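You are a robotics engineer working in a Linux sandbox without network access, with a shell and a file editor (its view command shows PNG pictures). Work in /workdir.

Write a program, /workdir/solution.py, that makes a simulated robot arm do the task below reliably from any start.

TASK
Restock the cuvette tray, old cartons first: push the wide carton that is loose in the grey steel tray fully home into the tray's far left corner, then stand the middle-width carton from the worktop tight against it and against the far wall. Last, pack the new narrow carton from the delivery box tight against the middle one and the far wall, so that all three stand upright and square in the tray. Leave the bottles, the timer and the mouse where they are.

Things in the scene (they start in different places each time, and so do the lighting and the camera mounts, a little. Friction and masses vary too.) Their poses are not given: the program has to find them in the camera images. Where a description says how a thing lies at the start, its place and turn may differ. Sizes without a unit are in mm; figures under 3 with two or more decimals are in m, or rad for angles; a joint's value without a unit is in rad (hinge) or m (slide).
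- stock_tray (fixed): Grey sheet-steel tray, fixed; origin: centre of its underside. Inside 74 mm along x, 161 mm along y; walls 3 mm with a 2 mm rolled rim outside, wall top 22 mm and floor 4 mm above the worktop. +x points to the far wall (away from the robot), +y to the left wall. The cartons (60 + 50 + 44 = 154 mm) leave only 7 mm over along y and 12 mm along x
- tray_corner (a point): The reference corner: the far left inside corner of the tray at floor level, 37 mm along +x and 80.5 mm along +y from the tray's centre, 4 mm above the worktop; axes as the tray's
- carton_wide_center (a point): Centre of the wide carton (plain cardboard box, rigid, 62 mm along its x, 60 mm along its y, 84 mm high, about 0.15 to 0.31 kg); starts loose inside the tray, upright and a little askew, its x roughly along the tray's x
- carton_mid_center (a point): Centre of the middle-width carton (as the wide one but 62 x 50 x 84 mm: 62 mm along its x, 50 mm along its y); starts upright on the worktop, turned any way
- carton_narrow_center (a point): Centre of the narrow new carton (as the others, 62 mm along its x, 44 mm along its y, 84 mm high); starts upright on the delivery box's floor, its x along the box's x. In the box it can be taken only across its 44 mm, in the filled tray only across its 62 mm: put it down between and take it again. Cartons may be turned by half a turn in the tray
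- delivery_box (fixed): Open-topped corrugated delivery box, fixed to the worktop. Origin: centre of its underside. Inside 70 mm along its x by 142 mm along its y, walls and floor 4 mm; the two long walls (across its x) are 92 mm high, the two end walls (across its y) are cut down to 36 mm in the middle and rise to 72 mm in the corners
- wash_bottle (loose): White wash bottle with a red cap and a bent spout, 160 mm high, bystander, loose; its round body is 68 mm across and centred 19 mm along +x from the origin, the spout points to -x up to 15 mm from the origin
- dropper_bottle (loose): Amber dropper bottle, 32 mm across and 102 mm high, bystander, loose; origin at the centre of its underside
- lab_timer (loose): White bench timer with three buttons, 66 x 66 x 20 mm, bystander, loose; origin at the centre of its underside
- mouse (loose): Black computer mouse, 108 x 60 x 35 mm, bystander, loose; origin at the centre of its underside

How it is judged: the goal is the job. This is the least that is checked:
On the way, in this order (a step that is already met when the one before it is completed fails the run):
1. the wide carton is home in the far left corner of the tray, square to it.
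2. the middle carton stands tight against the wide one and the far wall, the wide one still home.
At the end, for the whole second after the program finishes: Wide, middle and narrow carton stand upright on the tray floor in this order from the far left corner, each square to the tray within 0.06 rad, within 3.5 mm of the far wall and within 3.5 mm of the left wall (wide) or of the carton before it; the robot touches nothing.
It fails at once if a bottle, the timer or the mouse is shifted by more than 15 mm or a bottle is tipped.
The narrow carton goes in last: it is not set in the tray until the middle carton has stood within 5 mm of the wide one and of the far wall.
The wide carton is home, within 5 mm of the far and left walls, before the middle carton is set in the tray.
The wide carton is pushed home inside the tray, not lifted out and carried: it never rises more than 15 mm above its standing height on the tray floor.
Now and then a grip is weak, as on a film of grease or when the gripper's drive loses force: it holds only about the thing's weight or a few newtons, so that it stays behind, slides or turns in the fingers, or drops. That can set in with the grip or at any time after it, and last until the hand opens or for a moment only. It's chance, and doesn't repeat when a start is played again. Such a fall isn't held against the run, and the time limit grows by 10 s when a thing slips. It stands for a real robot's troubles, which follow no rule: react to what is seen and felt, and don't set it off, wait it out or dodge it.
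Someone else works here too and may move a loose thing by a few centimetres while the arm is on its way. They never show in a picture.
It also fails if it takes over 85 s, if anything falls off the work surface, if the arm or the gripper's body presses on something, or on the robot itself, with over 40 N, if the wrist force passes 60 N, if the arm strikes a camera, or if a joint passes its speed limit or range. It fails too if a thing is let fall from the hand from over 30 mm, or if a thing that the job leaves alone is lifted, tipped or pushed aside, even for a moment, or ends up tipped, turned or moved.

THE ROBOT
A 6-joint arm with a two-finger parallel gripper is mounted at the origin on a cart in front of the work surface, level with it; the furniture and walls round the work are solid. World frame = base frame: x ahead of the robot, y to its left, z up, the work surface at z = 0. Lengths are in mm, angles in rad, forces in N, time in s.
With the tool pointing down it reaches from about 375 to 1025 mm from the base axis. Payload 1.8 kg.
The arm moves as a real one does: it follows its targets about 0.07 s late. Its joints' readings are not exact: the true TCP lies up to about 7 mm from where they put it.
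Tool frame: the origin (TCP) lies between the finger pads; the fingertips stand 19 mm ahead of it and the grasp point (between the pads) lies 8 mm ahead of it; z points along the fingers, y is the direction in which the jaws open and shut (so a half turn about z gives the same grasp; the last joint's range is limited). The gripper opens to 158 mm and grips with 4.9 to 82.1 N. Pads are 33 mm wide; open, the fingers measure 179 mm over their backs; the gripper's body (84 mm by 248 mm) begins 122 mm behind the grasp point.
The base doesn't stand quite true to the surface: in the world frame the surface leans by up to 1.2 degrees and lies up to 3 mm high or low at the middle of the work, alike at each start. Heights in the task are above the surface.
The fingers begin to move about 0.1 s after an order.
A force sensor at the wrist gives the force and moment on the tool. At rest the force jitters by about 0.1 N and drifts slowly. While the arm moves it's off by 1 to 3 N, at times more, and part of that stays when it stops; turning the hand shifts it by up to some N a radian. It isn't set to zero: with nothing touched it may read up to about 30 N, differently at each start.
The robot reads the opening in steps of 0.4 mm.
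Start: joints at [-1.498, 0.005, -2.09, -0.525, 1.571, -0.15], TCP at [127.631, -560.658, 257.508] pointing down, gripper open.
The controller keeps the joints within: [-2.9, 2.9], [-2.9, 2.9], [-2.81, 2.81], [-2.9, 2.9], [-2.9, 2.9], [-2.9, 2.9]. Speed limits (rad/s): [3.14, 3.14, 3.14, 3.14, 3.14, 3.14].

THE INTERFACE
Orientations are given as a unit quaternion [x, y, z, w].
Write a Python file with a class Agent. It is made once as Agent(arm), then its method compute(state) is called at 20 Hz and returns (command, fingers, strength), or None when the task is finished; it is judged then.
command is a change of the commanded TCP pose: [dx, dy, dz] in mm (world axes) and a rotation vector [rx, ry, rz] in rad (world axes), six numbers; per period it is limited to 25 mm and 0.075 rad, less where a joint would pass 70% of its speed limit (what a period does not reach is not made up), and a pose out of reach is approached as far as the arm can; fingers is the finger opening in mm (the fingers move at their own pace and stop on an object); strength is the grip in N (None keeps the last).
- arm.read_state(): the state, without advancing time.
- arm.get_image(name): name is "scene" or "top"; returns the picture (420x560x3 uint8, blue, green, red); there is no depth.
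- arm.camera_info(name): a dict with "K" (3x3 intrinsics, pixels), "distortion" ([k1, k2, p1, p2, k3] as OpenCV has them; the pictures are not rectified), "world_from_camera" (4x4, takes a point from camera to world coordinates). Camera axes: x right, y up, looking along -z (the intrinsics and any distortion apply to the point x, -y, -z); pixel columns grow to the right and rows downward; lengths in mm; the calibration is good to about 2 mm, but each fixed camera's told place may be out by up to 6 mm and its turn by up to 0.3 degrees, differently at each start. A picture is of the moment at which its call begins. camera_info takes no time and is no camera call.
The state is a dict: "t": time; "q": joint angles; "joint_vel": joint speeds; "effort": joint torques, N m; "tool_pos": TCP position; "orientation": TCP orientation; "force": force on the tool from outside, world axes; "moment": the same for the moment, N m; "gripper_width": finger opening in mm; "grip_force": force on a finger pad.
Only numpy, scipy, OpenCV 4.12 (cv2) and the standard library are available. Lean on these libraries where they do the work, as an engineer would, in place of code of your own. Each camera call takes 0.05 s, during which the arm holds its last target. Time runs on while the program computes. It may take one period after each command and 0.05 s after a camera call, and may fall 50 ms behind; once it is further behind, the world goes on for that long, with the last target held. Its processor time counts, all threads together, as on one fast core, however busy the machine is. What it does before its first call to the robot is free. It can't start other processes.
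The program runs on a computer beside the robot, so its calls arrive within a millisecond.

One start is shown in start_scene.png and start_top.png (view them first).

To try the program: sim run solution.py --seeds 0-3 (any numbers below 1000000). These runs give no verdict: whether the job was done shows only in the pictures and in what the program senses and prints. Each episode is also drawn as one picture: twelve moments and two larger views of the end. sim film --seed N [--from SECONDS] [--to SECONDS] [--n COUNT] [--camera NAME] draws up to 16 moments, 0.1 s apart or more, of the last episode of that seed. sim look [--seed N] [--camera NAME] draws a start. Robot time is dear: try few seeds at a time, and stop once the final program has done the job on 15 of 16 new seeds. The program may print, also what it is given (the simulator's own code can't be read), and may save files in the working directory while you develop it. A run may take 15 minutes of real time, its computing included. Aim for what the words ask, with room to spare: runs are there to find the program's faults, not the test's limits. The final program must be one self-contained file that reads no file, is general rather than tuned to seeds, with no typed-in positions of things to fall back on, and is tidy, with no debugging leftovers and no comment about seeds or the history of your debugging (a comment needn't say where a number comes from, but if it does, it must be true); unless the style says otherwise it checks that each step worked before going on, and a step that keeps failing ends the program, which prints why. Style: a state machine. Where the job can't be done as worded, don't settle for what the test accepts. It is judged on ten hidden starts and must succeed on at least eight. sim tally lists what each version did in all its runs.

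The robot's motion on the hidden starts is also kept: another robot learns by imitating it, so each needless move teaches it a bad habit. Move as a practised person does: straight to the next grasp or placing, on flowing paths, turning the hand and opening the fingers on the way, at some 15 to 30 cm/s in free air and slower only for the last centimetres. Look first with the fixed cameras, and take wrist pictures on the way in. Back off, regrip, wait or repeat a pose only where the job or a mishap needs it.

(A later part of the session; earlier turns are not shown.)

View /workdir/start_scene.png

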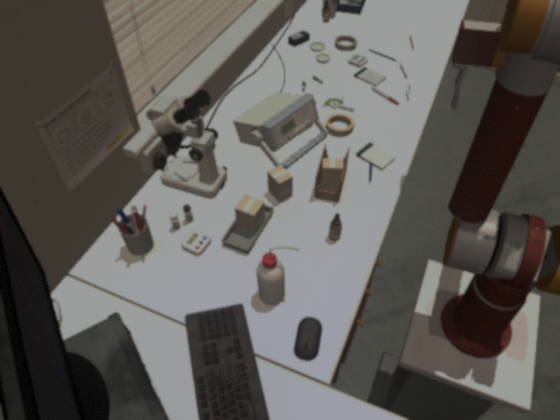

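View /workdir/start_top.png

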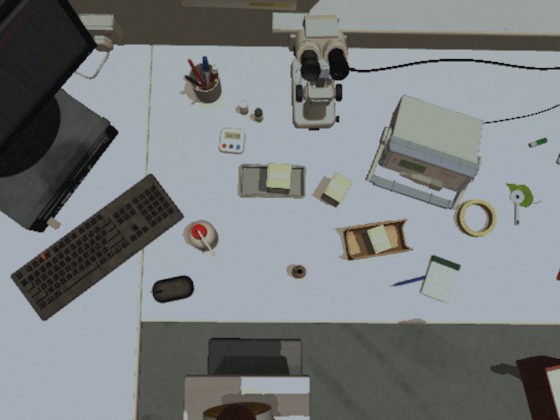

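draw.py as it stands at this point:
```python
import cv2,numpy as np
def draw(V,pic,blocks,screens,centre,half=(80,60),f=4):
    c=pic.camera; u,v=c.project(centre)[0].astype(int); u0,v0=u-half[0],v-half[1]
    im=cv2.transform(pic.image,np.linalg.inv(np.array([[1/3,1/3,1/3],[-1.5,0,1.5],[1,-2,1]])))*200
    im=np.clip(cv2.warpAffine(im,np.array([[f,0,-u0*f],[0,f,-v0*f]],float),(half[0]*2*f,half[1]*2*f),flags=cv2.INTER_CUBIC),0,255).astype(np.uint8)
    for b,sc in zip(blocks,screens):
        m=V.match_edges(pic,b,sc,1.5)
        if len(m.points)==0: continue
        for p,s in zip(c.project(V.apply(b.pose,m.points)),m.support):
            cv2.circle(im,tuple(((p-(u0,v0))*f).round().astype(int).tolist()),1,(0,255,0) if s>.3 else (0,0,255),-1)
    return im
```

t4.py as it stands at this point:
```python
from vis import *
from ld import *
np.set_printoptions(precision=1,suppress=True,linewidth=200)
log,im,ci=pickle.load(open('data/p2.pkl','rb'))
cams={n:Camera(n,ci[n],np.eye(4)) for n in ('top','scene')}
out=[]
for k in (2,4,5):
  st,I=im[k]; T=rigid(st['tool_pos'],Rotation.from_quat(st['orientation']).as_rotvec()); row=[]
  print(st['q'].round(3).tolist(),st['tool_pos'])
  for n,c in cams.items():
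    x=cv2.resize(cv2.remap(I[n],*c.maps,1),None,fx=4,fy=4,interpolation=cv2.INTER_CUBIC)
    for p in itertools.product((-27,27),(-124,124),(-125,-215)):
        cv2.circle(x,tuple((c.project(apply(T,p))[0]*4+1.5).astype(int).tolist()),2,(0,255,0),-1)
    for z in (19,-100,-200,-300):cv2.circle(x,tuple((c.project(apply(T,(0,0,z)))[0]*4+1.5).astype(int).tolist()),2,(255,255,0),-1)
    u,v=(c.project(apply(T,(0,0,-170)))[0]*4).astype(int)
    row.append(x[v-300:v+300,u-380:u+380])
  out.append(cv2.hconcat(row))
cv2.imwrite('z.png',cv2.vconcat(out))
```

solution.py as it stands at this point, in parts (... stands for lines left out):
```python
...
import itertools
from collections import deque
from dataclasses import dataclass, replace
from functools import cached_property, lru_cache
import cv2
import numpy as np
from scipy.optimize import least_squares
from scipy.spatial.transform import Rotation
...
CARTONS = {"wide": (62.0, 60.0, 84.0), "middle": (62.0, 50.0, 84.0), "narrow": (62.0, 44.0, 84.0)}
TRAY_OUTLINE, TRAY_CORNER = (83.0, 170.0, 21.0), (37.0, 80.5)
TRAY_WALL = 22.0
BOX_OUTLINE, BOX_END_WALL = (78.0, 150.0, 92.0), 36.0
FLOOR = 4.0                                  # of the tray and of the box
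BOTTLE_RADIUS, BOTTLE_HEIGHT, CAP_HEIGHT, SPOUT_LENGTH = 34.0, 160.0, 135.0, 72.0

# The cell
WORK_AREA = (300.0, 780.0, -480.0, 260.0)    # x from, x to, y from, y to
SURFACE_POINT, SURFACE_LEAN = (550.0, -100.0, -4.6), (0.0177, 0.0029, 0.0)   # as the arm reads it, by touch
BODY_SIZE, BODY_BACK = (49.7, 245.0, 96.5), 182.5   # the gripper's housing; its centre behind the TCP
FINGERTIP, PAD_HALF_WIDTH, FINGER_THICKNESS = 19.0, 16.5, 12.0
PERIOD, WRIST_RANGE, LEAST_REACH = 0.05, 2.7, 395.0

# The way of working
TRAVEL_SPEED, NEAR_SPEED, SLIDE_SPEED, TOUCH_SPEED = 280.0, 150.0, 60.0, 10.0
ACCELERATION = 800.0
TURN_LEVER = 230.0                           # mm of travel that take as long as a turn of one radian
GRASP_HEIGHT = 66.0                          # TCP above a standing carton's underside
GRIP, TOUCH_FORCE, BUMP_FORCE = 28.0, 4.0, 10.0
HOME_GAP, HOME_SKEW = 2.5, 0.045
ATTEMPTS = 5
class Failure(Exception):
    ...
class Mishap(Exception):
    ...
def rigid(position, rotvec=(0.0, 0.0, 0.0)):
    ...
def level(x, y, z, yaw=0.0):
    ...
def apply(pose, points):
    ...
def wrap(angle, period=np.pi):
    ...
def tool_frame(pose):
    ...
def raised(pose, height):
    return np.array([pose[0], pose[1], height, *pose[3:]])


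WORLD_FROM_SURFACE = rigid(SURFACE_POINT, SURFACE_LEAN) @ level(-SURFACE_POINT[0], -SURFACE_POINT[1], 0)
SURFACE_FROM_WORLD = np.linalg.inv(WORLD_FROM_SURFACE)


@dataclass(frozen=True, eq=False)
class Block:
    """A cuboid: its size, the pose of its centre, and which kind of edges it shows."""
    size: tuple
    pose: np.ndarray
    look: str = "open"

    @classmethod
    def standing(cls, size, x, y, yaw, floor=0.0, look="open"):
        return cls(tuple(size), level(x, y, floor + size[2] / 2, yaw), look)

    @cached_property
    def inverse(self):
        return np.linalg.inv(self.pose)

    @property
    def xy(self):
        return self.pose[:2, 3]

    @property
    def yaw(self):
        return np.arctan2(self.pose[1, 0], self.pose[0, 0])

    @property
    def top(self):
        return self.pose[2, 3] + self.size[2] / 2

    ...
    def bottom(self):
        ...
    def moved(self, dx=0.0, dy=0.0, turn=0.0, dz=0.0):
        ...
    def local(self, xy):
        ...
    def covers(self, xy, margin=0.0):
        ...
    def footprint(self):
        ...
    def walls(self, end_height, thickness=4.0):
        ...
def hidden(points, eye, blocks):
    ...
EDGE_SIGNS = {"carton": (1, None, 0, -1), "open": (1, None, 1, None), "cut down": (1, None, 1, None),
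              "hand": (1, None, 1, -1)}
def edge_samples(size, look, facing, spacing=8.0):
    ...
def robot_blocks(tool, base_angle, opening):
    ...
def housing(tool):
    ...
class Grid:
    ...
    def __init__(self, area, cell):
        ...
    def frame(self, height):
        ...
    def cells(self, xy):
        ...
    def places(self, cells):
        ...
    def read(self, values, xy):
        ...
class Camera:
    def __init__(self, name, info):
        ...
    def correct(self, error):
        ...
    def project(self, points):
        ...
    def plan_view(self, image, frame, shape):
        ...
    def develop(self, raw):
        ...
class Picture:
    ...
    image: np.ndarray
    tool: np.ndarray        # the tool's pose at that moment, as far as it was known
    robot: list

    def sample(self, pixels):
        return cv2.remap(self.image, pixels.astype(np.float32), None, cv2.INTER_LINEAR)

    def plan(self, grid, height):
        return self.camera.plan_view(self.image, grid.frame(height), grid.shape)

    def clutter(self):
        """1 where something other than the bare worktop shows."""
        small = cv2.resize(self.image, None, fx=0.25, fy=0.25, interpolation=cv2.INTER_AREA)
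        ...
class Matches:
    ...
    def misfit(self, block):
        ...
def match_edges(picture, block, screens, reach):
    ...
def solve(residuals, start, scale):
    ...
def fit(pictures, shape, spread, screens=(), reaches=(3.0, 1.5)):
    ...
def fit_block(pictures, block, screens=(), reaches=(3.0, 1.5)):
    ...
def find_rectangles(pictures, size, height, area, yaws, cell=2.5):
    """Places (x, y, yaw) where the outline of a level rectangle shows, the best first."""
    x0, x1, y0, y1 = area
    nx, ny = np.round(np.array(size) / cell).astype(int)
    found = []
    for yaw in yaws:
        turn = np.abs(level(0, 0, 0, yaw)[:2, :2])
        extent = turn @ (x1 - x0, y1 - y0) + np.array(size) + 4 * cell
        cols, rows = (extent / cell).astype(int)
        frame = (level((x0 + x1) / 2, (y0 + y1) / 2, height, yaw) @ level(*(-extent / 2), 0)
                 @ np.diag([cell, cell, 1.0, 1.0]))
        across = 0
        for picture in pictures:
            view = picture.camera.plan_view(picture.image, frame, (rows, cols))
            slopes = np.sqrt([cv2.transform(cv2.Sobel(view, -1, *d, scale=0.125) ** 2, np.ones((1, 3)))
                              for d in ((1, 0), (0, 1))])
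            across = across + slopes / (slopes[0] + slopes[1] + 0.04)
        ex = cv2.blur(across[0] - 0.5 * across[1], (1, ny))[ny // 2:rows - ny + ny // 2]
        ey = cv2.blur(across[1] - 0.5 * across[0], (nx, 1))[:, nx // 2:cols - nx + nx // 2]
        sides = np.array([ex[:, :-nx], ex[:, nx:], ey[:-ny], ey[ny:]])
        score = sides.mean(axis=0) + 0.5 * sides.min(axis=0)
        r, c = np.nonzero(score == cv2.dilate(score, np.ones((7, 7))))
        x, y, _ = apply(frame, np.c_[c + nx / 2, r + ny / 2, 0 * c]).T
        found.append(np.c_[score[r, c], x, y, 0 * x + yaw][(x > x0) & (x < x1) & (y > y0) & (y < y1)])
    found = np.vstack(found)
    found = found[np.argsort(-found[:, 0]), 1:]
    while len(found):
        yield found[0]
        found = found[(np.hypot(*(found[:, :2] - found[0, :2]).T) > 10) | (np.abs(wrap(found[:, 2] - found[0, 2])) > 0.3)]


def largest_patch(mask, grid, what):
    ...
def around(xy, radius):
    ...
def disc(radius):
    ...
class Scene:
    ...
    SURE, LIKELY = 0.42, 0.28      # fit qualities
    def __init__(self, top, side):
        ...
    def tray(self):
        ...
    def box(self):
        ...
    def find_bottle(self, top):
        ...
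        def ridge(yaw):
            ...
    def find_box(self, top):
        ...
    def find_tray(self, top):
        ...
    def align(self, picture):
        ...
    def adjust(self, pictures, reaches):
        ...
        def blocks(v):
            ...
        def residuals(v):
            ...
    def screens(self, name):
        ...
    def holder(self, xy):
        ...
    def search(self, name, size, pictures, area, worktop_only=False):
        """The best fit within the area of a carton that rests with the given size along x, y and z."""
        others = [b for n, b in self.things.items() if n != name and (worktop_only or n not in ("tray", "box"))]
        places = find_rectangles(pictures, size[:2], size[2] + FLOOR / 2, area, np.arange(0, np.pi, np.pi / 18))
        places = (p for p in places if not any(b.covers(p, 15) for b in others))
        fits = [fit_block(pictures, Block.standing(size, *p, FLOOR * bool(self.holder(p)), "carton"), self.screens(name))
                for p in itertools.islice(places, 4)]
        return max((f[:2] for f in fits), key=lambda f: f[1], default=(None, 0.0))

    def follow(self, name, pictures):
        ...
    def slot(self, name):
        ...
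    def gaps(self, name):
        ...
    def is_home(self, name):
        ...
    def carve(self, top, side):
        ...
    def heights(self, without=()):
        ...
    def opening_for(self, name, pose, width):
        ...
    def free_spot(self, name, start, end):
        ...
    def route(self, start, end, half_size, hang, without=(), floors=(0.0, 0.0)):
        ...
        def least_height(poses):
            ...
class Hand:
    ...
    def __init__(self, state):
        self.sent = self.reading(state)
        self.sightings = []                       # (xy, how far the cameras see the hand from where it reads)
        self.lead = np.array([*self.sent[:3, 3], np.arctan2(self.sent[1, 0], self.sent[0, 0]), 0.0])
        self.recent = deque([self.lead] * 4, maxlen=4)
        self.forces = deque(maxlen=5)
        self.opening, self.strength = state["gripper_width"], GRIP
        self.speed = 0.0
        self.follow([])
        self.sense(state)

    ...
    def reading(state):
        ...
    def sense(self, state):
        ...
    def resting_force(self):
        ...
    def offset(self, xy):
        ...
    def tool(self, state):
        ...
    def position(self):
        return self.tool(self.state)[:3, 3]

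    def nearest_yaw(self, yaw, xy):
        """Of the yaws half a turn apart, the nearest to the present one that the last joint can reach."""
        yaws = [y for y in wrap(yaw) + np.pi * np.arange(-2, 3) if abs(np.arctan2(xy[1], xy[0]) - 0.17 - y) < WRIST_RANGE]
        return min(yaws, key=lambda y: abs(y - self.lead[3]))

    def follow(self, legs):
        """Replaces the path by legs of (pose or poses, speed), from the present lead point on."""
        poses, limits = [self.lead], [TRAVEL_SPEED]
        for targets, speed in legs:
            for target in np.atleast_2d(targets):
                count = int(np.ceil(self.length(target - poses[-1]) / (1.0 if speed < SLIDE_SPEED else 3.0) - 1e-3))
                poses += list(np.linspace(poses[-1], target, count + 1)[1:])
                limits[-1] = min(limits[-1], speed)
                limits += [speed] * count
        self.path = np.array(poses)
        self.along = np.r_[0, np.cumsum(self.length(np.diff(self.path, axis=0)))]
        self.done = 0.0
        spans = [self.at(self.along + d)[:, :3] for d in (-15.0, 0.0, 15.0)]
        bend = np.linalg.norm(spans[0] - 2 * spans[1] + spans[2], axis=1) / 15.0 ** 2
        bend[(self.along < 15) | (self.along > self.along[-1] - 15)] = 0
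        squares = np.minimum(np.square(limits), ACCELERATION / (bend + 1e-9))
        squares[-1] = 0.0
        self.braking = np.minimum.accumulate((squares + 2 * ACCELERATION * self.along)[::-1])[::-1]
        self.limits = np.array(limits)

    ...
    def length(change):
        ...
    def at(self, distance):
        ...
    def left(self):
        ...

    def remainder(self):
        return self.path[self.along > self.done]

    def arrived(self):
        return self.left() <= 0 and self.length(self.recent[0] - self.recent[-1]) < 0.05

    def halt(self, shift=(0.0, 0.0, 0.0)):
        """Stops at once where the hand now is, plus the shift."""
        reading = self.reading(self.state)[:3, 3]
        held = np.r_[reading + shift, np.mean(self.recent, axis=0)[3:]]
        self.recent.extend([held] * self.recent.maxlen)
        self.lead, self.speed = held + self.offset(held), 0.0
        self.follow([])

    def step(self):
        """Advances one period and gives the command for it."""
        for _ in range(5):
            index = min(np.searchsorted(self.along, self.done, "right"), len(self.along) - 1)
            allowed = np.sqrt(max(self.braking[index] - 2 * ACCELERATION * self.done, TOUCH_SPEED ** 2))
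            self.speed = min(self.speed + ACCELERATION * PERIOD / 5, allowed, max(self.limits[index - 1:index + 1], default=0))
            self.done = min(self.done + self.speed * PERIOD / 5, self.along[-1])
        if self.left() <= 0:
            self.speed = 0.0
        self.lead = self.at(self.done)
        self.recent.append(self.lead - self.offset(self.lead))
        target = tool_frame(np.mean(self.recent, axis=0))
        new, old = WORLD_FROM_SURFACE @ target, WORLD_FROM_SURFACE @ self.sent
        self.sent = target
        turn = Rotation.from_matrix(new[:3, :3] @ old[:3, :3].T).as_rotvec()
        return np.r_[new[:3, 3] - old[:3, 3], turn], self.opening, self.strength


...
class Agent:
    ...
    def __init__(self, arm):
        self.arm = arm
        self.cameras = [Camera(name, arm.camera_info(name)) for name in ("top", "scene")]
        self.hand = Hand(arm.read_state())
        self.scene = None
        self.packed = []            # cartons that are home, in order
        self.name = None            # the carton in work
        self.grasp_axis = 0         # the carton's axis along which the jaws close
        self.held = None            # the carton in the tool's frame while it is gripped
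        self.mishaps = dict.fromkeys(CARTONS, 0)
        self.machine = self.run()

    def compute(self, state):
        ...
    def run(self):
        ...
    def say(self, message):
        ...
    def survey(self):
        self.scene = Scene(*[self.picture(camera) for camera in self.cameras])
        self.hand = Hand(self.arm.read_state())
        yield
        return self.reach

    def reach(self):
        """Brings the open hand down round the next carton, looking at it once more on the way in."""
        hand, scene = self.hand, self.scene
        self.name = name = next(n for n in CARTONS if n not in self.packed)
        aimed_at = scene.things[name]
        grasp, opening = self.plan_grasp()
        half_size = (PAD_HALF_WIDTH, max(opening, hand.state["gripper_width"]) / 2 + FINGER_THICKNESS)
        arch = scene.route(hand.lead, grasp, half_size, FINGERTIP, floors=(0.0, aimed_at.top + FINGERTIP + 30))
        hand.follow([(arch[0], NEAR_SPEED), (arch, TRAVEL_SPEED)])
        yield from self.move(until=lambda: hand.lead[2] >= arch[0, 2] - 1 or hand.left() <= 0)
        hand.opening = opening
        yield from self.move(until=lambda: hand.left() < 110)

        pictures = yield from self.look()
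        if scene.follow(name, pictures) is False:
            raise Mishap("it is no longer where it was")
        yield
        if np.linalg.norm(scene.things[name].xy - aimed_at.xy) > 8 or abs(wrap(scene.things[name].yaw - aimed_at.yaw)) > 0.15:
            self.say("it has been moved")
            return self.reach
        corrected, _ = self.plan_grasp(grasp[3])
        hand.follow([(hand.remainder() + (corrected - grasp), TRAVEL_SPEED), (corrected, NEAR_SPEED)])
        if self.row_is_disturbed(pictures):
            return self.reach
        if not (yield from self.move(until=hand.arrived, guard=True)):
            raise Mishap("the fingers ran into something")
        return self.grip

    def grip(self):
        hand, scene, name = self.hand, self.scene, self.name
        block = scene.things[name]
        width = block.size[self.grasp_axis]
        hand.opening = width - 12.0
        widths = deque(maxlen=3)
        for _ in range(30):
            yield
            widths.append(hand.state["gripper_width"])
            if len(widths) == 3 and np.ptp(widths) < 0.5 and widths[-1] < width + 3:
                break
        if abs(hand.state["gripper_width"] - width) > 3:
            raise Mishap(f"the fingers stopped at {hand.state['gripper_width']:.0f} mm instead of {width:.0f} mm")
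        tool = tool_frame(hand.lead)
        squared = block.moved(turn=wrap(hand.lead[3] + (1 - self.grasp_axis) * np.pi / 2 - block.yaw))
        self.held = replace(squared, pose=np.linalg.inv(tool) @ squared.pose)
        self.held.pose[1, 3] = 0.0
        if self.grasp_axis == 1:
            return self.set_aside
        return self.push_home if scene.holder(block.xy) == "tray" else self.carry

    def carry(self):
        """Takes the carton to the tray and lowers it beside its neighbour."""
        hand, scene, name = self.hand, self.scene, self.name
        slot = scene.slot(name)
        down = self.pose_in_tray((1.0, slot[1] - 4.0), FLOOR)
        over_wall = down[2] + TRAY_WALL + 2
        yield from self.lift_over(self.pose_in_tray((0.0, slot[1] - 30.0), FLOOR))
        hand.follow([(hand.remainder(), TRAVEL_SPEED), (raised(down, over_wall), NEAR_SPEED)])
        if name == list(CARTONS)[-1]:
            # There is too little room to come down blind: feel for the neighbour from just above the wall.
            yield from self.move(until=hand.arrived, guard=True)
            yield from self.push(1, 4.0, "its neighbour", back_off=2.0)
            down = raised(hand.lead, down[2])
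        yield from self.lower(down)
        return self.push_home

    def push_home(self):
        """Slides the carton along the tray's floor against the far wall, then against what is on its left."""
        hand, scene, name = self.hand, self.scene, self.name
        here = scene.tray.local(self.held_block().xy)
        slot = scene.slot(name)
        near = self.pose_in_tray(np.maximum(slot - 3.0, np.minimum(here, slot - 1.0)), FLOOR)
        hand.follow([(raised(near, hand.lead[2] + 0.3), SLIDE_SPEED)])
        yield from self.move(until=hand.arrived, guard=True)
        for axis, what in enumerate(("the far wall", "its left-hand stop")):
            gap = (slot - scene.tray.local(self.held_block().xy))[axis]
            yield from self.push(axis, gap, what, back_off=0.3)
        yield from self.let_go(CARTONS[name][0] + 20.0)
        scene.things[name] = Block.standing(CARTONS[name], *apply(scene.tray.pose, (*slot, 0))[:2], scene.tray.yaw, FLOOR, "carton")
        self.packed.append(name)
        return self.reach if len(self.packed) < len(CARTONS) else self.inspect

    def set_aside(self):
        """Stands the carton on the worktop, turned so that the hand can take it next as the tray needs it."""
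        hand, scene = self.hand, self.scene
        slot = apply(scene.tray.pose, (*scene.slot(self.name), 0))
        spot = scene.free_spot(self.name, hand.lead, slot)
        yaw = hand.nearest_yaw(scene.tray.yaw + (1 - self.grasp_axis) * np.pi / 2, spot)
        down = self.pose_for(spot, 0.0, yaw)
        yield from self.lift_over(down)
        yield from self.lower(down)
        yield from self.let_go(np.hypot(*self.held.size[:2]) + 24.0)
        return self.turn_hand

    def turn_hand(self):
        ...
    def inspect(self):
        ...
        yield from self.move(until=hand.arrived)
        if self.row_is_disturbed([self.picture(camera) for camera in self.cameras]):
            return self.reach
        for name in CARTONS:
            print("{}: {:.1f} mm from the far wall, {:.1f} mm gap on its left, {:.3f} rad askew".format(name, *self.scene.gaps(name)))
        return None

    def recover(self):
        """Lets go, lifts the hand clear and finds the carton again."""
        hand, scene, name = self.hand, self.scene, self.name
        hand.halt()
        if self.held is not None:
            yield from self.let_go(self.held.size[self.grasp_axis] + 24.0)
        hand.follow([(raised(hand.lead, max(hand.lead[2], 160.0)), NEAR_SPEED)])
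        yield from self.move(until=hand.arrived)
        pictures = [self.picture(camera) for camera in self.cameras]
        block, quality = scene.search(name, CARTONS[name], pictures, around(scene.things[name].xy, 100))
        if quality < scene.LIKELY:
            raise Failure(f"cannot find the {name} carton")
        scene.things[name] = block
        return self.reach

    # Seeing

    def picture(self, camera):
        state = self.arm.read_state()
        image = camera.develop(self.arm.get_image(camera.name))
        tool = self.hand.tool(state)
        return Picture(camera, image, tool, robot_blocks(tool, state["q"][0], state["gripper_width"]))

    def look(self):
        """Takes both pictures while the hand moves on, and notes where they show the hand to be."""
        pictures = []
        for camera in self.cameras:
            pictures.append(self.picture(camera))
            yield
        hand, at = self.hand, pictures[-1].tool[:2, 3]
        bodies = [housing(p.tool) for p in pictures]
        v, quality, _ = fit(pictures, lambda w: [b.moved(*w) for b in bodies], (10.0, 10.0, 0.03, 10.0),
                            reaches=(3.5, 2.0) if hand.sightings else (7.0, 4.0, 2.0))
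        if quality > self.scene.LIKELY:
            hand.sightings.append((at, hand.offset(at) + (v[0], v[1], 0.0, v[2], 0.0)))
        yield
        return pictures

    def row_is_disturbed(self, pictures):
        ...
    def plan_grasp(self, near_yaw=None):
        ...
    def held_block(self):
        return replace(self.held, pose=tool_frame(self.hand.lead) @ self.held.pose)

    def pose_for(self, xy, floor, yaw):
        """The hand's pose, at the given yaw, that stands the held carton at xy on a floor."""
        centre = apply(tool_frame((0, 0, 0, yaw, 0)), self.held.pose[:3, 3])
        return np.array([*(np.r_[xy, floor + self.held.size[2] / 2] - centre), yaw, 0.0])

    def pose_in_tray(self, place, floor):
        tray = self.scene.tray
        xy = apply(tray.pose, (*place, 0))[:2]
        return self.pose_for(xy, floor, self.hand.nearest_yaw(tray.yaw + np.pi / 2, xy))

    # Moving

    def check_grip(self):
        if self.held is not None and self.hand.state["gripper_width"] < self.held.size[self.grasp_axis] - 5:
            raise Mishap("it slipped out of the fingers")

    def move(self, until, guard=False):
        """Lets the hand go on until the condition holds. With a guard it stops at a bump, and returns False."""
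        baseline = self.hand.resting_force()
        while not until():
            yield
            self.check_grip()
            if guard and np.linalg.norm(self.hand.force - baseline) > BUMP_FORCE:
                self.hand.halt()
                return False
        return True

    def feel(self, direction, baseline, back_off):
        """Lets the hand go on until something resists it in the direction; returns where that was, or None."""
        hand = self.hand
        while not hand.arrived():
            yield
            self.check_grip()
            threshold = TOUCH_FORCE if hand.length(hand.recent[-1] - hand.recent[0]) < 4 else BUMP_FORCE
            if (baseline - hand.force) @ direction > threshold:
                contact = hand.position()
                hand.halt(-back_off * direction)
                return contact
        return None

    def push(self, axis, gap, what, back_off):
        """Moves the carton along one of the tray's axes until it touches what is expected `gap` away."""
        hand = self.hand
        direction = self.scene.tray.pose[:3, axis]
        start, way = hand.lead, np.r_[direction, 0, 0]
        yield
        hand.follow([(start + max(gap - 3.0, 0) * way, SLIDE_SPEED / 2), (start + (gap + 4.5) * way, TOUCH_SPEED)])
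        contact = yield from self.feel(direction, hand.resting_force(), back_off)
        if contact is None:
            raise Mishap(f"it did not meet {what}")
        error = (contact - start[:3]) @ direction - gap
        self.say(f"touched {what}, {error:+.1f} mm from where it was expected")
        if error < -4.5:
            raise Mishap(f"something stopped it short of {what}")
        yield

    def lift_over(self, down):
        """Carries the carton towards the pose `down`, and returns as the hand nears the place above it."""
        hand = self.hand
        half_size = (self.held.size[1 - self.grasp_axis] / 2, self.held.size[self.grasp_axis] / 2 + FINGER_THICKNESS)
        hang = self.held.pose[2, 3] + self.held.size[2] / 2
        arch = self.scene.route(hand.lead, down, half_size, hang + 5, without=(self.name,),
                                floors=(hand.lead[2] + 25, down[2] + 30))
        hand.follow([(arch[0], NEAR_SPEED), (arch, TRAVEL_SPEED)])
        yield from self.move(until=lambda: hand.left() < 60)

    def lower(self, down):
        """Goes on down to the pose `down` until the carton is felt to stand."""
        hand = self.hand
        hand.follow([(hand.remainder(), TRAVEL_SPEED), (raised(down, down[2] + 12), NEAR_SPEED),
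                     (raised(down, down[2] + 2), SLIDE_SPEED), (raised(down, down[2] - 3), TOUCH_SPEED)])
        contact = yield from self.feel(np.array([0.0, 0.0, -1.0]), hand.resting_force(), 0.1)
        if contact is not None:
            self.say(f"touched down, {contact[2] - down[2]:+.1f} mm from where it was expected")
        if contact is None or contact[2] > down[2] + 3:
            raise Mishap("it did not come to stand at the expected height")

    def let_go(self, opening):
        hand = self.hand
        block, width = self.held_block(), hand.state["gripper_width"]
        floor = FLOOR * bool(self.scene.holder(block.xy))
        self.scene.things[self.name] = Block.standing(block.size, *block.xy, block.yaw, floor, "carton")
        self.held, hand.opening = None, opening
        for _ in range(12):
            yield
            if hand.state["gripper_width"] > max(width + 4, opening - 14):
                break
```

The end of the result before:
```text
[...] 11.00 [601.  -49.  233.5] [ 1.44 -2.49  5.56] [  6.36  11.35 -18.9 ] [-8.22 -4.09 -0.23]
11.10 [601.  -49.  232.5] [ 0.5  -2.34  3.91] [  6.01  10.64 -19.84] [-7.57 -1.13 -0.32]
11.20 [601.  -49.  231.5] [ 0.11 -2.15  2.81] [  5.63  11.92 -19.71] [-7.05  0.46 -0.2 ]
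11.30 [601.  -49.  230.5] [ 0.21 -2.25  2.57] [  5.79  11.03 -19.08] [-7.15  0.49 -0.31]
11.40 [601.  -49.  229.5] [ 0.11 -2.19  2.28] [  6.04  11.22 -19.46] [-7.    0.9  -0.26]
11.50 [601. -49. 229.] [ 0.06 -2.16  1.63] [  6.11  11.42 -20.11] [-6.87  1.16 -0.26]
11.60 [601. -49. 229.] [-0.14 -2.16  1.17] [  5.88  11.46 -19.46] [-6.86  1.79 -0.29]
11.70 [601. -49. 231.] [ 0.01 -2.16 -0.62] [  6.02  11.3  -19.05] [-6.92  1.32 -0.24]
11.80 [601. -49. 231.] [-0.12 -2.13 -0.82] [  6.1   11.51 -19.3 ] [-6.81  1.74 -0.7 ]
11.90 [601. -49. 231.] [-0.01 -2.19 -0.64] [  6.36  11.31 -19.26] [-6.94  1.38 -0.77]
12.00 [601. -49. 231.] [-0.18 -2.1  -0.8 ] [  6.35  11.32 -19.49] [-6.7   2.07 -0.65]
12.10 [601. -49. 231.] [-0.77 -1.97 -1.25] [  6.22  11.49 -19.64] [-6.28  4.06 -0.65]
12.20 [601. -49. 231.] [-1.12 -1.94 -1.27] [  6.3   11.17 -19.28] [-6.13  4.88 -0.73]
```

```bash
cd /workdir; cat > t8.py <<'E'
import solution as V,glob,pickle
from solution import *
from draw import draw
np.set_printoptions(precision=1,suppress=True,linewidth=200)
out=[]
for f in ['data/p2.pkl']+glob.glob('data/p3*'):
    log,im,ci=pickle.load(open(f,'rb'))
    cs=[Camera(n,ci[n]) for n in ('top','scene')]
    def mk(st,I):
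        T=Hand.reading(st); return [Picture(c,c.develop(I[c.name]),T,robot_blocks(T,st['q'][0],st['gripper_width'])) for c in cs]
    w=Scene(*mk(*im[0])); print(f)
    for k,(st,I) in enumerate(im[1:8]):
        ps=mk(st,I); b=housing(ps[0].tool)
        def M(v): c=b.pose[:3,3]; return rigid(c+v[:3],v[3:])@rigid(-c)
        v,q,n=fit(ps,lambda v:[replace(b,pose=M(v)@b.pose)]*2,(10,10,10,.1,.1,.1),reaches=(7,4,2,1.5,1.5))
        T=M(v)@ps[0].tool
        print('  ',ps[0].tool[:3,3],v*[1,1,1,1e3,1e3,1e3],'tcp',T[:3,3]-ps[0].tool[:3,3],round(q,2))
        if st['tool_pos'][2]<100 and len(out)<12:
            T=ps[0].tool.copy(); T[:3,3]+=v[:3]
            wd=st['gripper_width']
            fb=[Block((33,10,30),T@rigid((0,s*(wd/2+5),4),(np.pi,0,0)),'carton') for s in (1,-1)]
            out.append(draw(V,replace(ps[1],robot=[]),fb,[[],[]],T[:3,3],(28,24),7))
out+=[out[0]*0]*(-len(out)%4)
cv2.imwrite('z.png',cv2.vconcat([cv2.hconcat(out[i:i+4]) for i in range(0,len(out),4)]))
E
python3 t8.py
```

View /workdir/z.png

```text
data/p2.pkl
   [ 449.4 -247.4  268.5] [  2.3  -2.4   1.4  -4.7 -18.5 -10.3] tcp [ 5.6 -3.3  1.5] 0.43
   [619.4  32.  233.8] [  3.4  -0.3   3.3  -8.8 -15.8 -13.3] tcp [ 6.2 -1.9  3.4] 0.55
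   [480.4   2.3 235.6] [  3.1  -0.3   3.9  -6.9 -12.8 -12.2] tcp [ 5.4 -1.5  4. ] 0.61
   [479.6  -0.4  93.4] [  4.   -0.    2.6  -4.6  -9.5 -12.9] tcp [ 5.7 -0.9  2.6] 0.64
   [479.8  -0.4  94.2] [ 4.3  0.5 -0.6 40.6  4.1 -7.6] tcp [ 3.5  7.9 -0.6] 0.64
   [479.8  -0.4  94.1] [ 4.2  0.5 -0.8 41.9  5.6 -7.5] tcp [ 3.2  8.2 -0.8] 0.64
   [480.1  -1.6  18.9] [ 4.   0.3 -2.6 45.1 14.6 -9.5] tcp [ 1.3  8.5 -2.6] 0.62
data/p3_404594.pkl
   [ 699.2 -118.4  216.8] [  4.2   0.6   1.7  -2.4   5.5 -14.8] tcp [3.1 0.2 1.7] 0.5
   [ 699.9 -121.7   19. ] [  4.4   0.8   0.9 -13.5  18.3 -19.5] tcp [ 0.9 -1.7  0.9] 0.58
   [ 569.4 -207.7  218.2] [  3.9  -1.8   1.2  -0.9  -3.9 -12.6] tcp [ 4.5 -2.   1.2] 0.46
   [ 569.6 -211.9   18.9] [  4.5  -1.6  -0.6   1.7  -6.6 -10.8] tcp [ 5.6 -1.3 -0.6] 0.47
   [568.7 131.5 212.2] [  4.4   1.9   2.3  -3.3 -10.7 -15.2] tcp [6.3 1.3 2.4] 0.45
   [569.9 128.5  18.8] [  4.7   2.8   1.2   0.6 -10.2 -14.9] tcp [6.5 2.9 1.2] 0.5
data/p3_415608.pkl
   [ 398.6 -217.5  218.3] [ 2.2 -2.1  2.6 -1.1 -3.9 -9.6] tcp [ 2.9 -2.3  2.7] 0.61
   [ 400.1 -221.8   18.9] [  3.3  -3.1  -0.6  -5.8  -3.4 -14.3] tcp [ 3.8 -4.2 -0.6] 0.47
   [558.2 121.6 211.1] [  3.5   0.4   4.   -7.1 -11.8 -16.9] tcp [ 5.5 -0.9  4.1] 0.53
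   [560.  118.7  18.9] [  4.4   1.3   2.7  -0.7  -4.9 -20.2] tcp [5.2 1.2 2.7] 0.59
   [739.1  13.5 213.7] [  4.   -0.6   1.7   3.2   0.3 -14.3] tcp [ 3.9 -0.   1.7] 0.56
   [739.9   8.2  19.1] [  5.    0.3   1.7  -9.1   6.4 -16.4] tcp [ 3.7 -1.4  1.7] 0.56
data/p3_391984.pkl
   [ 399.  -247.9  219.4] [  5.7  -2.9   4.6  -6.    3.5 -14.6] tcp [ 5.  -4.   4.6] 0.6
   [ 400.  -251.8   18.8] [  6.9  -4.5   1.5  -9.8   4.6 -10.4] tcp [ 6.  -6.3  1.6] 0.49
   [399.5 -27.8 214.5] [  6.   -1.3   4.8 -13.5  -6.4 -12.6] tcp [ 7.1 -3.8  4.8] 0.51
   [400.  -31.8  19.1] [  7.4  -1.9   1.6 -17.   -6.  -12. ] tcp [ 8.4 -5.1  1.7] 0.7
   [719.1 -69.7 213.4] [  5.3  -2.1   3.4  -4.1 -11.2  -9.8] tcp [ 7.3 -2.9  3.5] 0.44
   [720.1 -71.4  19. ] [  7.8  -2.7  -0.4  16.4 -27.   -4.9] tcp [12.7  0.3 -0.3] 0.63
```

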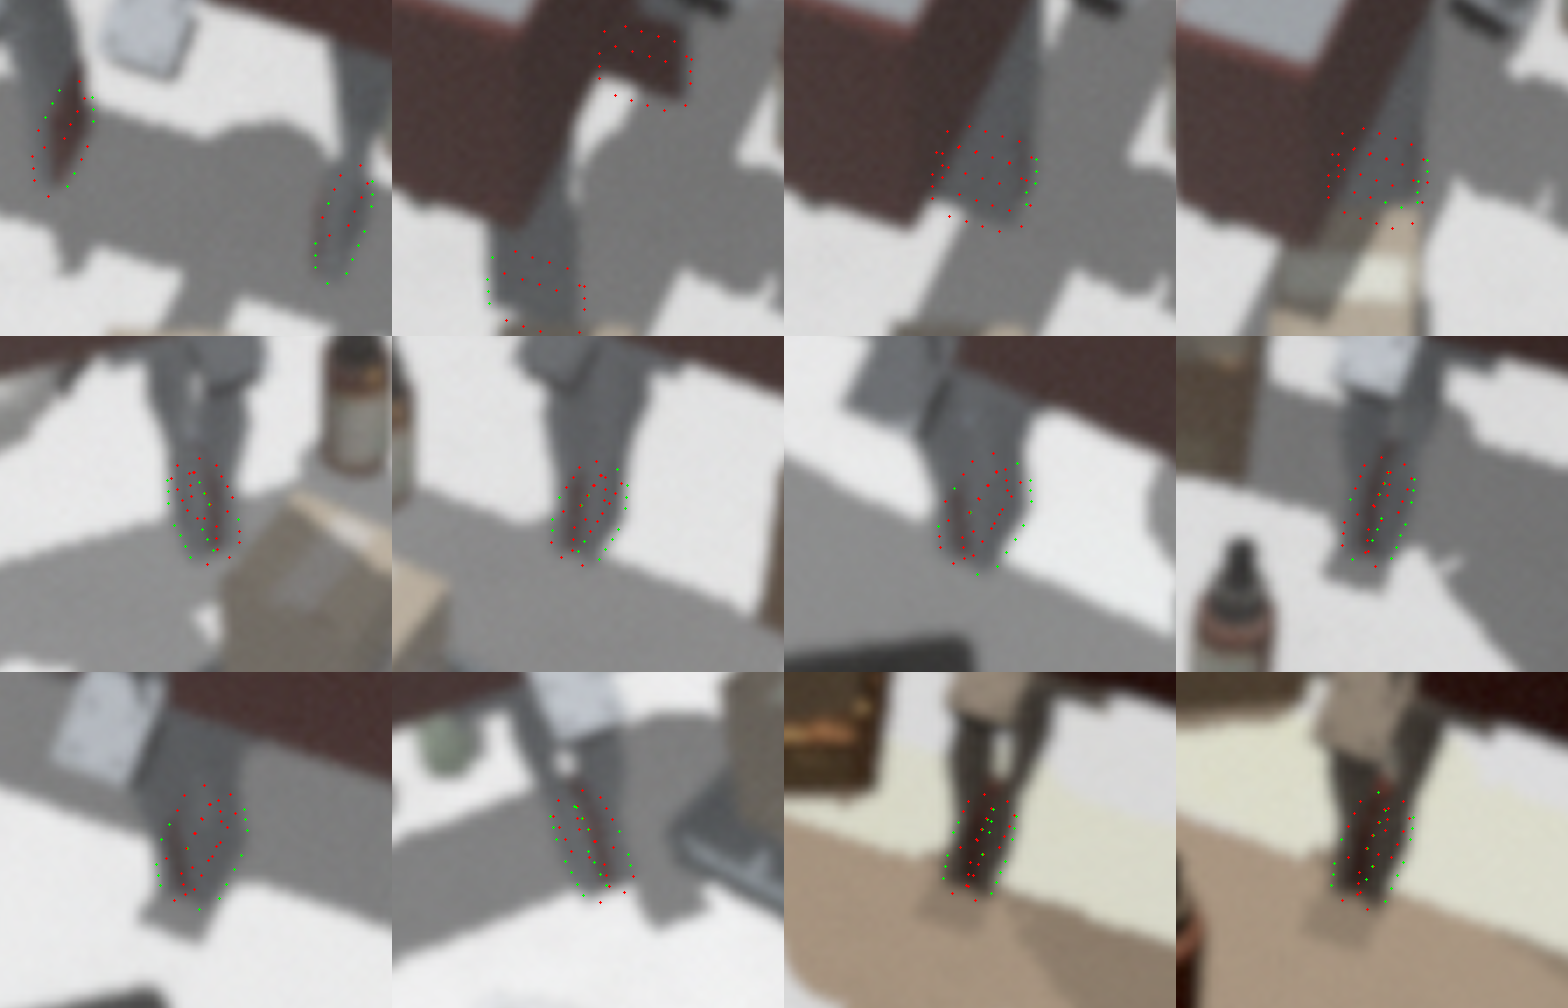

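```bash
cd /workdir; python3 - <<'E'
s=open('solution.py').read()
def rep(a,b,n=1):
    global s
    assert s.count(a)>=1,a
    s=s.replace(a,b)
def between(a,b,new):
    global s
    i=s.index(a); j=s.index(b,i); s=s[:i]+new+s[j:]
rep('''PERIOD, WRIST_RANGE,''','''START_TCP = (127.631, -560.658, 257.508)     # the controller's first target; the arm rests a little off it
PERIOD, WRIST_RANGE,''')
rep('(550.0, -100.0, -4.6)','(550.0, -100.0, -4.9)')
rep('''        self.sent = self.reading(state)
''','''        x_axis = Rotation.from_quat(state["orientation"]).apply((1, 0, 0))
        self.sent = SURFACE_FROM_WORLD @ tool_frame((*START_TCP, np.arctan2(x_axis[1], x_axis[0]), 0.0))
''')
rep('''        self.hand = Hand(self.arm.read_state())
        yield
        return self.reach''','''        yield
        return self.reach''')
rep('''    def plan(self, grid, height):''','''    @cached_property
    def unblocked(self):
        """0 where the robot is, 1 elsewhere."""
        mask = np.ones(self.image.shape[:2], np.float32)
        corners = np.array(list(itertools.product((-0.5, 0.5), repeat=3)))
        for block in (*self.robot, housing(self.tool)):
            pixels = self.camera.project(apply(block.pose, corners * np.add(block.size, 8.0)))
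            cv2.fillConvexPoly(mask, cv2.convexHull(pixels.astype(np.int32)), 0.0)
        return mask

    def plan(self, grid, height):''')
rep('''            across = across + slopes / (slopes[0] + slopes[1] + 0.04)''','''            unblocked = picture.camera.plan_view(picture.unblocked, frame, (rows, cols))
            across = across + unblocked * slopes / (slopes[0] + slopes[1] + 0.04)''')
rep('itertools.islice(places, 4)','itertools.islice(places, 6)')
rep('''    def follow(self, legs):
        """Replaces the path by legs of (pose or poses, speed), from the present lead point on."""''','''    def follow(self, legs, slow_for=0.0):
        """Replaces the path by legs of (pose or poses, speed); its last `slow_for` mm are taken at NEAR_SPEED."""''')
rep('''        squares = np.minimum(np.square(limits), ACCELERATION / (bend + 1e-9))
''','''        self.limits = np.minimum(limits, np.where(self.along > self.along[-1] - slow_for, NEAR_SPEED, np.inf))
        squares = np.minimum(self.limits ** 2, ACCELERATION / (bend + 1e-9))
''')
rep('''        self.limits = np.array(limits)
''','')
between('    def halt(self','    def step(self','''    def nudge(self, shift):
        """Drops the path, and shifts the target without smoothing."""
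        held = np.mean(self.recent, axis=0) + np.r_[shift, 0, 0]
        self.recent.extend([held] * self.recent.maxlen)
        self.lead, self.speed = held + self.offset(held), 0.0
        self.follow([])

    def halt(self):
        """Stops at once where the hand now is."""
        self.nudge(self.reading(self.state)[:3, 3] - np.mean(self.recent, axis=0)[:3])

''')
rep('''hand.follow([(arch[0], NEAR_SPEED), (arch, TRAVEL_SPEED)])
        yield from self.move(until=lambda: hand.lead[2]''','''hand.follow([(arch[0], NEAR_SPEED), (arch, TRAVEL_SPEED)], slow_for=100)
        yield from self.move(until=lambda: hand.lead[2]''')
rep('hand.left() < 110','hand.left() < 80')
rep('''(hand.remainder() + (corrected - grasp), TRAVEL_SPEED), (corrected, NEAR_SPEED)])''','''(hand.remainder() + (corrected - grasp), NEAR_SPEED), (corrected, NEAR_SPEED)])''')
rep('''        if not (yield from self.move(until=hand.arrived, guard=True)):
            raise Mishap("the fingers ran into something")
''','''        yield from self.move(until=lambda: hand.left() <= 0, guard=True)
''')
rep('''            widths.append(hand.state["gripper_width"])
''','''            widths.append(hand.state["gripper_width"])
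            if widths[-1] > width + 8:
                self.free_force = hand.resting_force()
''')
rep('''        self.mishaps = dict''','''        self.free_force = None      # what the wrist sensor reads with nothing touched
        self.mishaps = dict''')
between('    def carry(self','    def set_aside(self','''    def carry(self):
        """Takes the carton to the tray, comes in low from the free side and lowers it beside its neighbour."""
        hand, scene, name = self.hand, self.scene, self.name
        slot = scene.slot(name)
        down = self.pose_in_tray((1.0, slot[1] - 4.0))
        yield from self.lift_over(self.pose_in_tray((0.0, slot[1] - 30.0)))
        hand.follow([(hand.remainder(), TRAVEL_SPEED), (raised(down, down[2] + TRAY_WALL + 2), NEAR_SPEED)])
        if name == list(CARTONS)[-1]:
            # There is too little room to come down blind: feel for the neighbour from just above the wall.
            yield from self.move(until=hand.arrived, guard=True)
            self.free_force = hand.resting_force()
            yield from self.push(1, "its neighbour", TOUCH_FORCE)
            hand.halt()
            hand.nudge(-1.5 * scene.tray.pose[:3, 1])
            yield from self.lower(raised(hand.lead, down[2]))
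        else:
            self.free_force = yield from self.lower(down)
        return self.push_home

    def push_home(self):
        """Slides the carton along the tray's floor against the far wall, then against what is on its left."""
        hand, scene, name = self.hand, self.scene, self.name
        slot = scene.slot(name)
        if self.gaps().max() > 7:
            hand.follow([(raised(self.pose_in_tray(slot - (3.0, 4.0)), hand.lead[2] + 0.3), SLIDE_SPEED)])
            yield from self.move(until=lambda: hand.left() <= 0, guard=True)
            yield
        yield from self.push(0, "the far wall", TOUCH_FORCE)
        yield from self.push(1, "its left-hand stop", 1.5 * TOUCH_FORCE, lean=0.6 * TOUCH_FORCE)
        for _ in range(4):
            self.press((1.5, 1.5))
            yield
        yield from self.let_go(CARTONS[name][0] + 20.0)
        xy = apply(scene.tray.pose, (*slot, 0))[:2]
        scene.things[name] = Block.standing(CARTONS[name], *xy, scene.tray.yaw, FLOOR, "carton")
        self.packed.append(name)
        return self.reach if len(self.packed) < len(CARTONS) else self.inspect

''')
between('    def recover(self','    # Seeing','''    def recover(self):
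        """Lets go, lifts the hand clear and finds the carton again, moving out of the view if need be."""
        hand, scene, name = self.hand, self.scene, self.name
        hand.halt()
        if self.held is not None:
            yield from self.let_go(self.held.size[self.grasp_axis] + 24.0)
        above = raised(hand.lead, max(hand.lead[2], 170.0))
        bearing = np.arctan2(above[1], above[0]) - 0.45
        aside = np.array([500 * np.cos(bearing), 500 * np.sin(bearing), 260.0, above[3], 0.0])
        for legs, needed in (([(above, NEAR_SPEED)], scene.SURE),
                             ([(raised(above, 215.0), NEAR_SPEED), (aside, TRAVEL_SPEED)], scene.LIKELY)):
            hand.follow(legs)
            yield from self.move(until=hand.arrived)
            pictures = [self.picture(camera) for camera in self.cameras]
            block, quality = scene.search(name, CARTONS[name], pictures, around(scene.things[name].xy, 100))
            if quality >= needed:
                scene.things[name] = block
                return self.reach
        raise Failure(f"cannot find the {name} carton")

''')
rep('''        for camera in self.cameras:
            pictures.append(self.picture(camera))
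            yield
        hand, at''','''        for camera in self.cameras:
            pictures.append(self.picture(camera))
            yield
            yield
        hand, at''')
rep('''0.0, v[2], 0.0)))
        yield
''','''0.0, v[2], 0.0)))
''')
rep('''    def pose_in_tray(self, place, floor):''','''    def gaps(self):
        """How far the held carton really is from its place in the tray, along the tray's axes."""
        centre = apply(self.hand.tool(self.hand.state), self.held.pose[:3, 3])
        return self.scene.slot(self.name) - self.scene.tray.local(centre)

    def pose_in_tray(self, place):''')
rep('self.pose_for(xy, floor, self.hand.nearest','self.pose_for(xy, FLOOR, self.hand.nearest')
between('    def move(self, until','    def lift_over','''    def move(self, until, guard=False):
        """Lets the hand go on until the condition holds; with a guard, a bump is a mishap."""
        baseline = self.hand.resting_force()
        while not until():
            yield
            self.check_grip()
            if guard and np.linalg.norm(self.hand.force - baseline) > BUMP_FORCE:
                raise Mishap("the hand ran into something")

    def resistance(self):
        """The force that opposes the hand along the tray's axes."""
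        return (self.free_force - self.hand.force) @ self.scene.tray.pose[:3, :3]

    def press(self, wanted):
        """One period's creep towards the wanted forces along the tray's x and y; the floor is not leant on."""
        felt = self.resistance()
        speed = np.clip(5.0 * (np.r_[wanted, -1.5] - felt), (-1.5 * TOUCH_SPEED, -1.5 * TOUCH_SPEED, 0), TOUCH_SPEED)
        self.hand.nudge(self.scene.tray.pose[:3, :3] @ np.nan_to_num(speed) * PERIOD)

    def push(self, axis, what, force, lean=np.nan):
        """Creeps along one of the tray's axes until the carton touches, leaning with a force along the other."""
        wanted = np.roll((np.inf, lean), axis)
        for _ in range(60):
            gap = self.gaps()[axis]
            if self.resistance()[axis] > (force if gap < 2.0 else BUMP_FORCE):
                self.say(f"touched {what}, {-gap:+.1f} mm from where it was expected")
                if gap > 5.0:
                    raise Mishap(f"something stopped it short of {what}")
                return
            if gap < -5.5:
                break
            self.press(wanted)
            yield
            self.check_grip()
        raise Mishap(f"it did not meet {what}")

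''')
between('    def lower(self','    def let_go','''    def lower(self, down):
        """Goes on down to the pose `down` until the carton is felt to stand. Returns the force just before."""
        hand = self.hand
        hand.follow([(hand.remainder(), TRAVEL_SPEED), (raised(down, down[2] + 14), NEAR_SPEED),
                     (raised(down, down[2] + 2.5), SLIDE_SPEED), (raised(down, down[2] - 5), TOUCH_SPEED)])
        baseline = hand.resting_force()
        while not hand.arrived():
            yield
            self.check_grip()
            height = hand.position()[2] - down[2]
            if hand.force[2] - baseline[2] > (TOUCH_FORCE if height < 3 else BUMP_FORCE):
                hand.halt()
                self.say(f"touched down, {height:+.1f} mm from where it was expected")
                if height > 4:
                    raise Mishap("it came to stand too high")
                return baseline
            if 2 < height < 12:
                baseline = hand.resting_force()
        raise Mishap("it did not come to stand")

''')
rep('TOUCH_SPEED = 280.0, 150.0, 60.0, 10.0','TOUCH_SPEED = 280.0, 150.0, 60.0, 12.0')
open('solution.py','w').write(s)
E
sim run dev.py --seeds 0,5
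```

```text
seed 0: ran (59.63 s, 0.47 s of it while the program computed)
  peaks (forces smoothed over 0.04 s; joint_speed as a share of its limit): {'wrist_N': 25.49, 'joint_speed': 0.48}
  printed:
      0.0 s  : survey
      0.6 s  : reach
      4.4 s  wide: grip
      4.8 s  wide: push_home
      5.7 s  wide: touched the far wall, -2.0 mm from where it was expected
      6.7 s  wide: it did not meet its left-hand stop
      6.7 s  wide: recover
      9.9 s  wide: reach
     12.3 s  wide: grip
     12.7 s  wide: push_home
     13.1 s  wide: the hand ran into something
     13.1 s  wide: recover
     16.4 s  wide: reach
     18.9 s  wide: grip
     19.3 s  wide: push_home
     19.3 s  wide: touched the far wall, -2.8 mm from where it was expected
     20.4 s  wide: touched its left-hand stop, +2.8 mm from where it was expected
     20.8 s  wide: reach
     24.0 s  middle: grip
     24.4 s  middle: carry
     26.8 s  middle: touched down, +3.5 mm from where it was expected
     26.8 s  middle: push_home
     27.5 s  middle: touched the far wall, -2.6 mm from where it was expected
     28.4 s  middle: it did not meet its left-hand stop
     28.4 s  middle: recover
     31.5 s  middle: reach
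     34.0 s  middle: grip
     34.4 s  middle: push_home
     34.4 s  middle: touched the far wall, -2.6 mm from where it was expected
     34.8 s  middle: touched its left-hand stop, -0.2 mm from where it was expected
     35.1 s  middle: reach
     37.8 s  narrow: grip
     38.1 s  narrow: set_aside
     41.1 s  narrow: touched down, +1.2 mm from where it was expected
     41.4 s  narrow: turn_hand
     43.2 s  narrow: grip
     43.6 s  narrow: carry
     47.5 s  narrow: touched its neighbour, +1.7 mm from where it was expected
     47.9 s  narrow: touched down, +15.9 mm from where it was expected
     47.9 s  narrow: it came to stand too high
     47.9 s  narrow: recover
     51.0 s  narrow: reach
     52.7 s  narrow: it has been moved
     52.7 s  narrow: reach
     53.7 s  narrow: grip
     55.2 s  narrow: the fingers stopped at 75 mm instead of 62 mm
     55.2 s  narrow: recover
     58.2 s  narrow: giving up: cannot find the narrow carton
    log 415608 sightings [[2.9, -0.8, -18.6], [3.0, -0.8, -21.1], [2.7, 0.3, -21.9], [4.5, -1.6, -15.4], [3.1, -1.2, -20.1], [1.5, -1.5, -16.2], [3.2, -1.5, -21.6], [3.0, -1.5, -17.5]]
seed 5: ran (60.16 s, 0.56 s of it while the program computed)
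  peaks (forces smoothed over 0.04 s; joint_speed as a share of its limit): {'wrist_N': 24.88, 'joint_speed': 0.43}
  printed:
      0.0 s  : survey
      0.6 s  : reach
      4.5 s  wide: grip
      4.9 s  wide: push_home
      5.7 s  wide: the hand ran into something
      5.7 s  wide: recover
      6.9 s  wide: reach
      8.0 s  wide: grip
      8.4 s  wide: push_home
      8.7 s  wide: the hand ran into something
      8.7 s  wide: recover
      9.9 s  wide: reach
     11.0 s  wide: grip
     11.4 s  wide: push_home
     11.5 s  wide: the hand ran into something
     11.5 s  wide: recover
     12.7 s  wide: reach
     13.7 s  wide: grip
     14.1 s  wide: push_home
     14.3 s  wide: touched the far wall, -3.0 mm from where it was expected
     15.1 s  wide: touched its left-hand stop, -1.3 mm from where it was expected
     15.4 s  wide: reach
     17.8 s  middle: grip
     18.2 s  middle: carry
     20.2 s  middle: touched down, +2.8 mm from where it was expected
     20.2 s  middle: push_home
     20.3 s  middle: touched the far wall, -3.5 mm from where it was expected
     21.2 s  middle: touched its left-hand stop, -1.7 mm from where it was expected
     21.5 s  middle: reach
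     24.4 s  narrow: grip
     24.9 s  narrow: set_aside
     28.9 s  narrow: touched down, -0.5 mm from where it was expected
     29.2 s  narrow: turn_hand
     31.1 s  narrow: grip
     31.5 s  narrow: carry
     33.9 s  narrow: touched its neighbour, +3.7 mm from where it was expected
     34.3 s  narrow: touched down, +15.6 mm from where it was expected
     34.3 s  narrow: it came to stand too high
     34.3 s  narrow: recover
     37.3 s  narrow: reach
     38.9 s  narrow: it has been moved
     38.9 s  narrow: reach
     39.8 s  narrow: grip
     41.3 s  narrow: the fingers stopped at 75 mm instead of 62 mm
     41.3 s  narrow: recover
     44.2 s  narrow: reach
     46.6 s  narrow: grip
     47.1 s  narrow: the fingers stopped at 50 mm instead of 62 mm
     47.1 s  narrow: recover
     50.0 s  narrow: reach
     52.4 s  narrow: grip
     52.9 s  narrow: the fingers stopped at 50 mm instead of 62 mm
     52.9 s  narrow: recover
     55.8 s  narrow: reach
     58.2 s  narrow: grip
     58.7 s  narrow: the fingers stopped at 50 mm instead of 62 mm
     58.7 s  narrow: giving up: the narrow carton keeps going wrong: the fingers stopped at 50 mm instead of 62 mm
    log 391984 sightings [[6.1, -0.4, -15.7], [7.3, -1.1, -14.5], [7.4, -1.1, -13.7], [7.0, -1.0, -15.1], [7.2, -2.4, -10.1], [5.7, -1.9, -19.2], [6.4, -1.7, -9.6], [6.0, -0.2, -17.5], [6.3, -1.6, -7.2], [6.4, -1.8, -7.4], [6.5, -1.9, -7.5]]
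seed 0 drawn, picture: /workdir/pics/film_25_0.png
seed 5 drawn, picture: /workdir/pics/film_25_5.png
2 run
```

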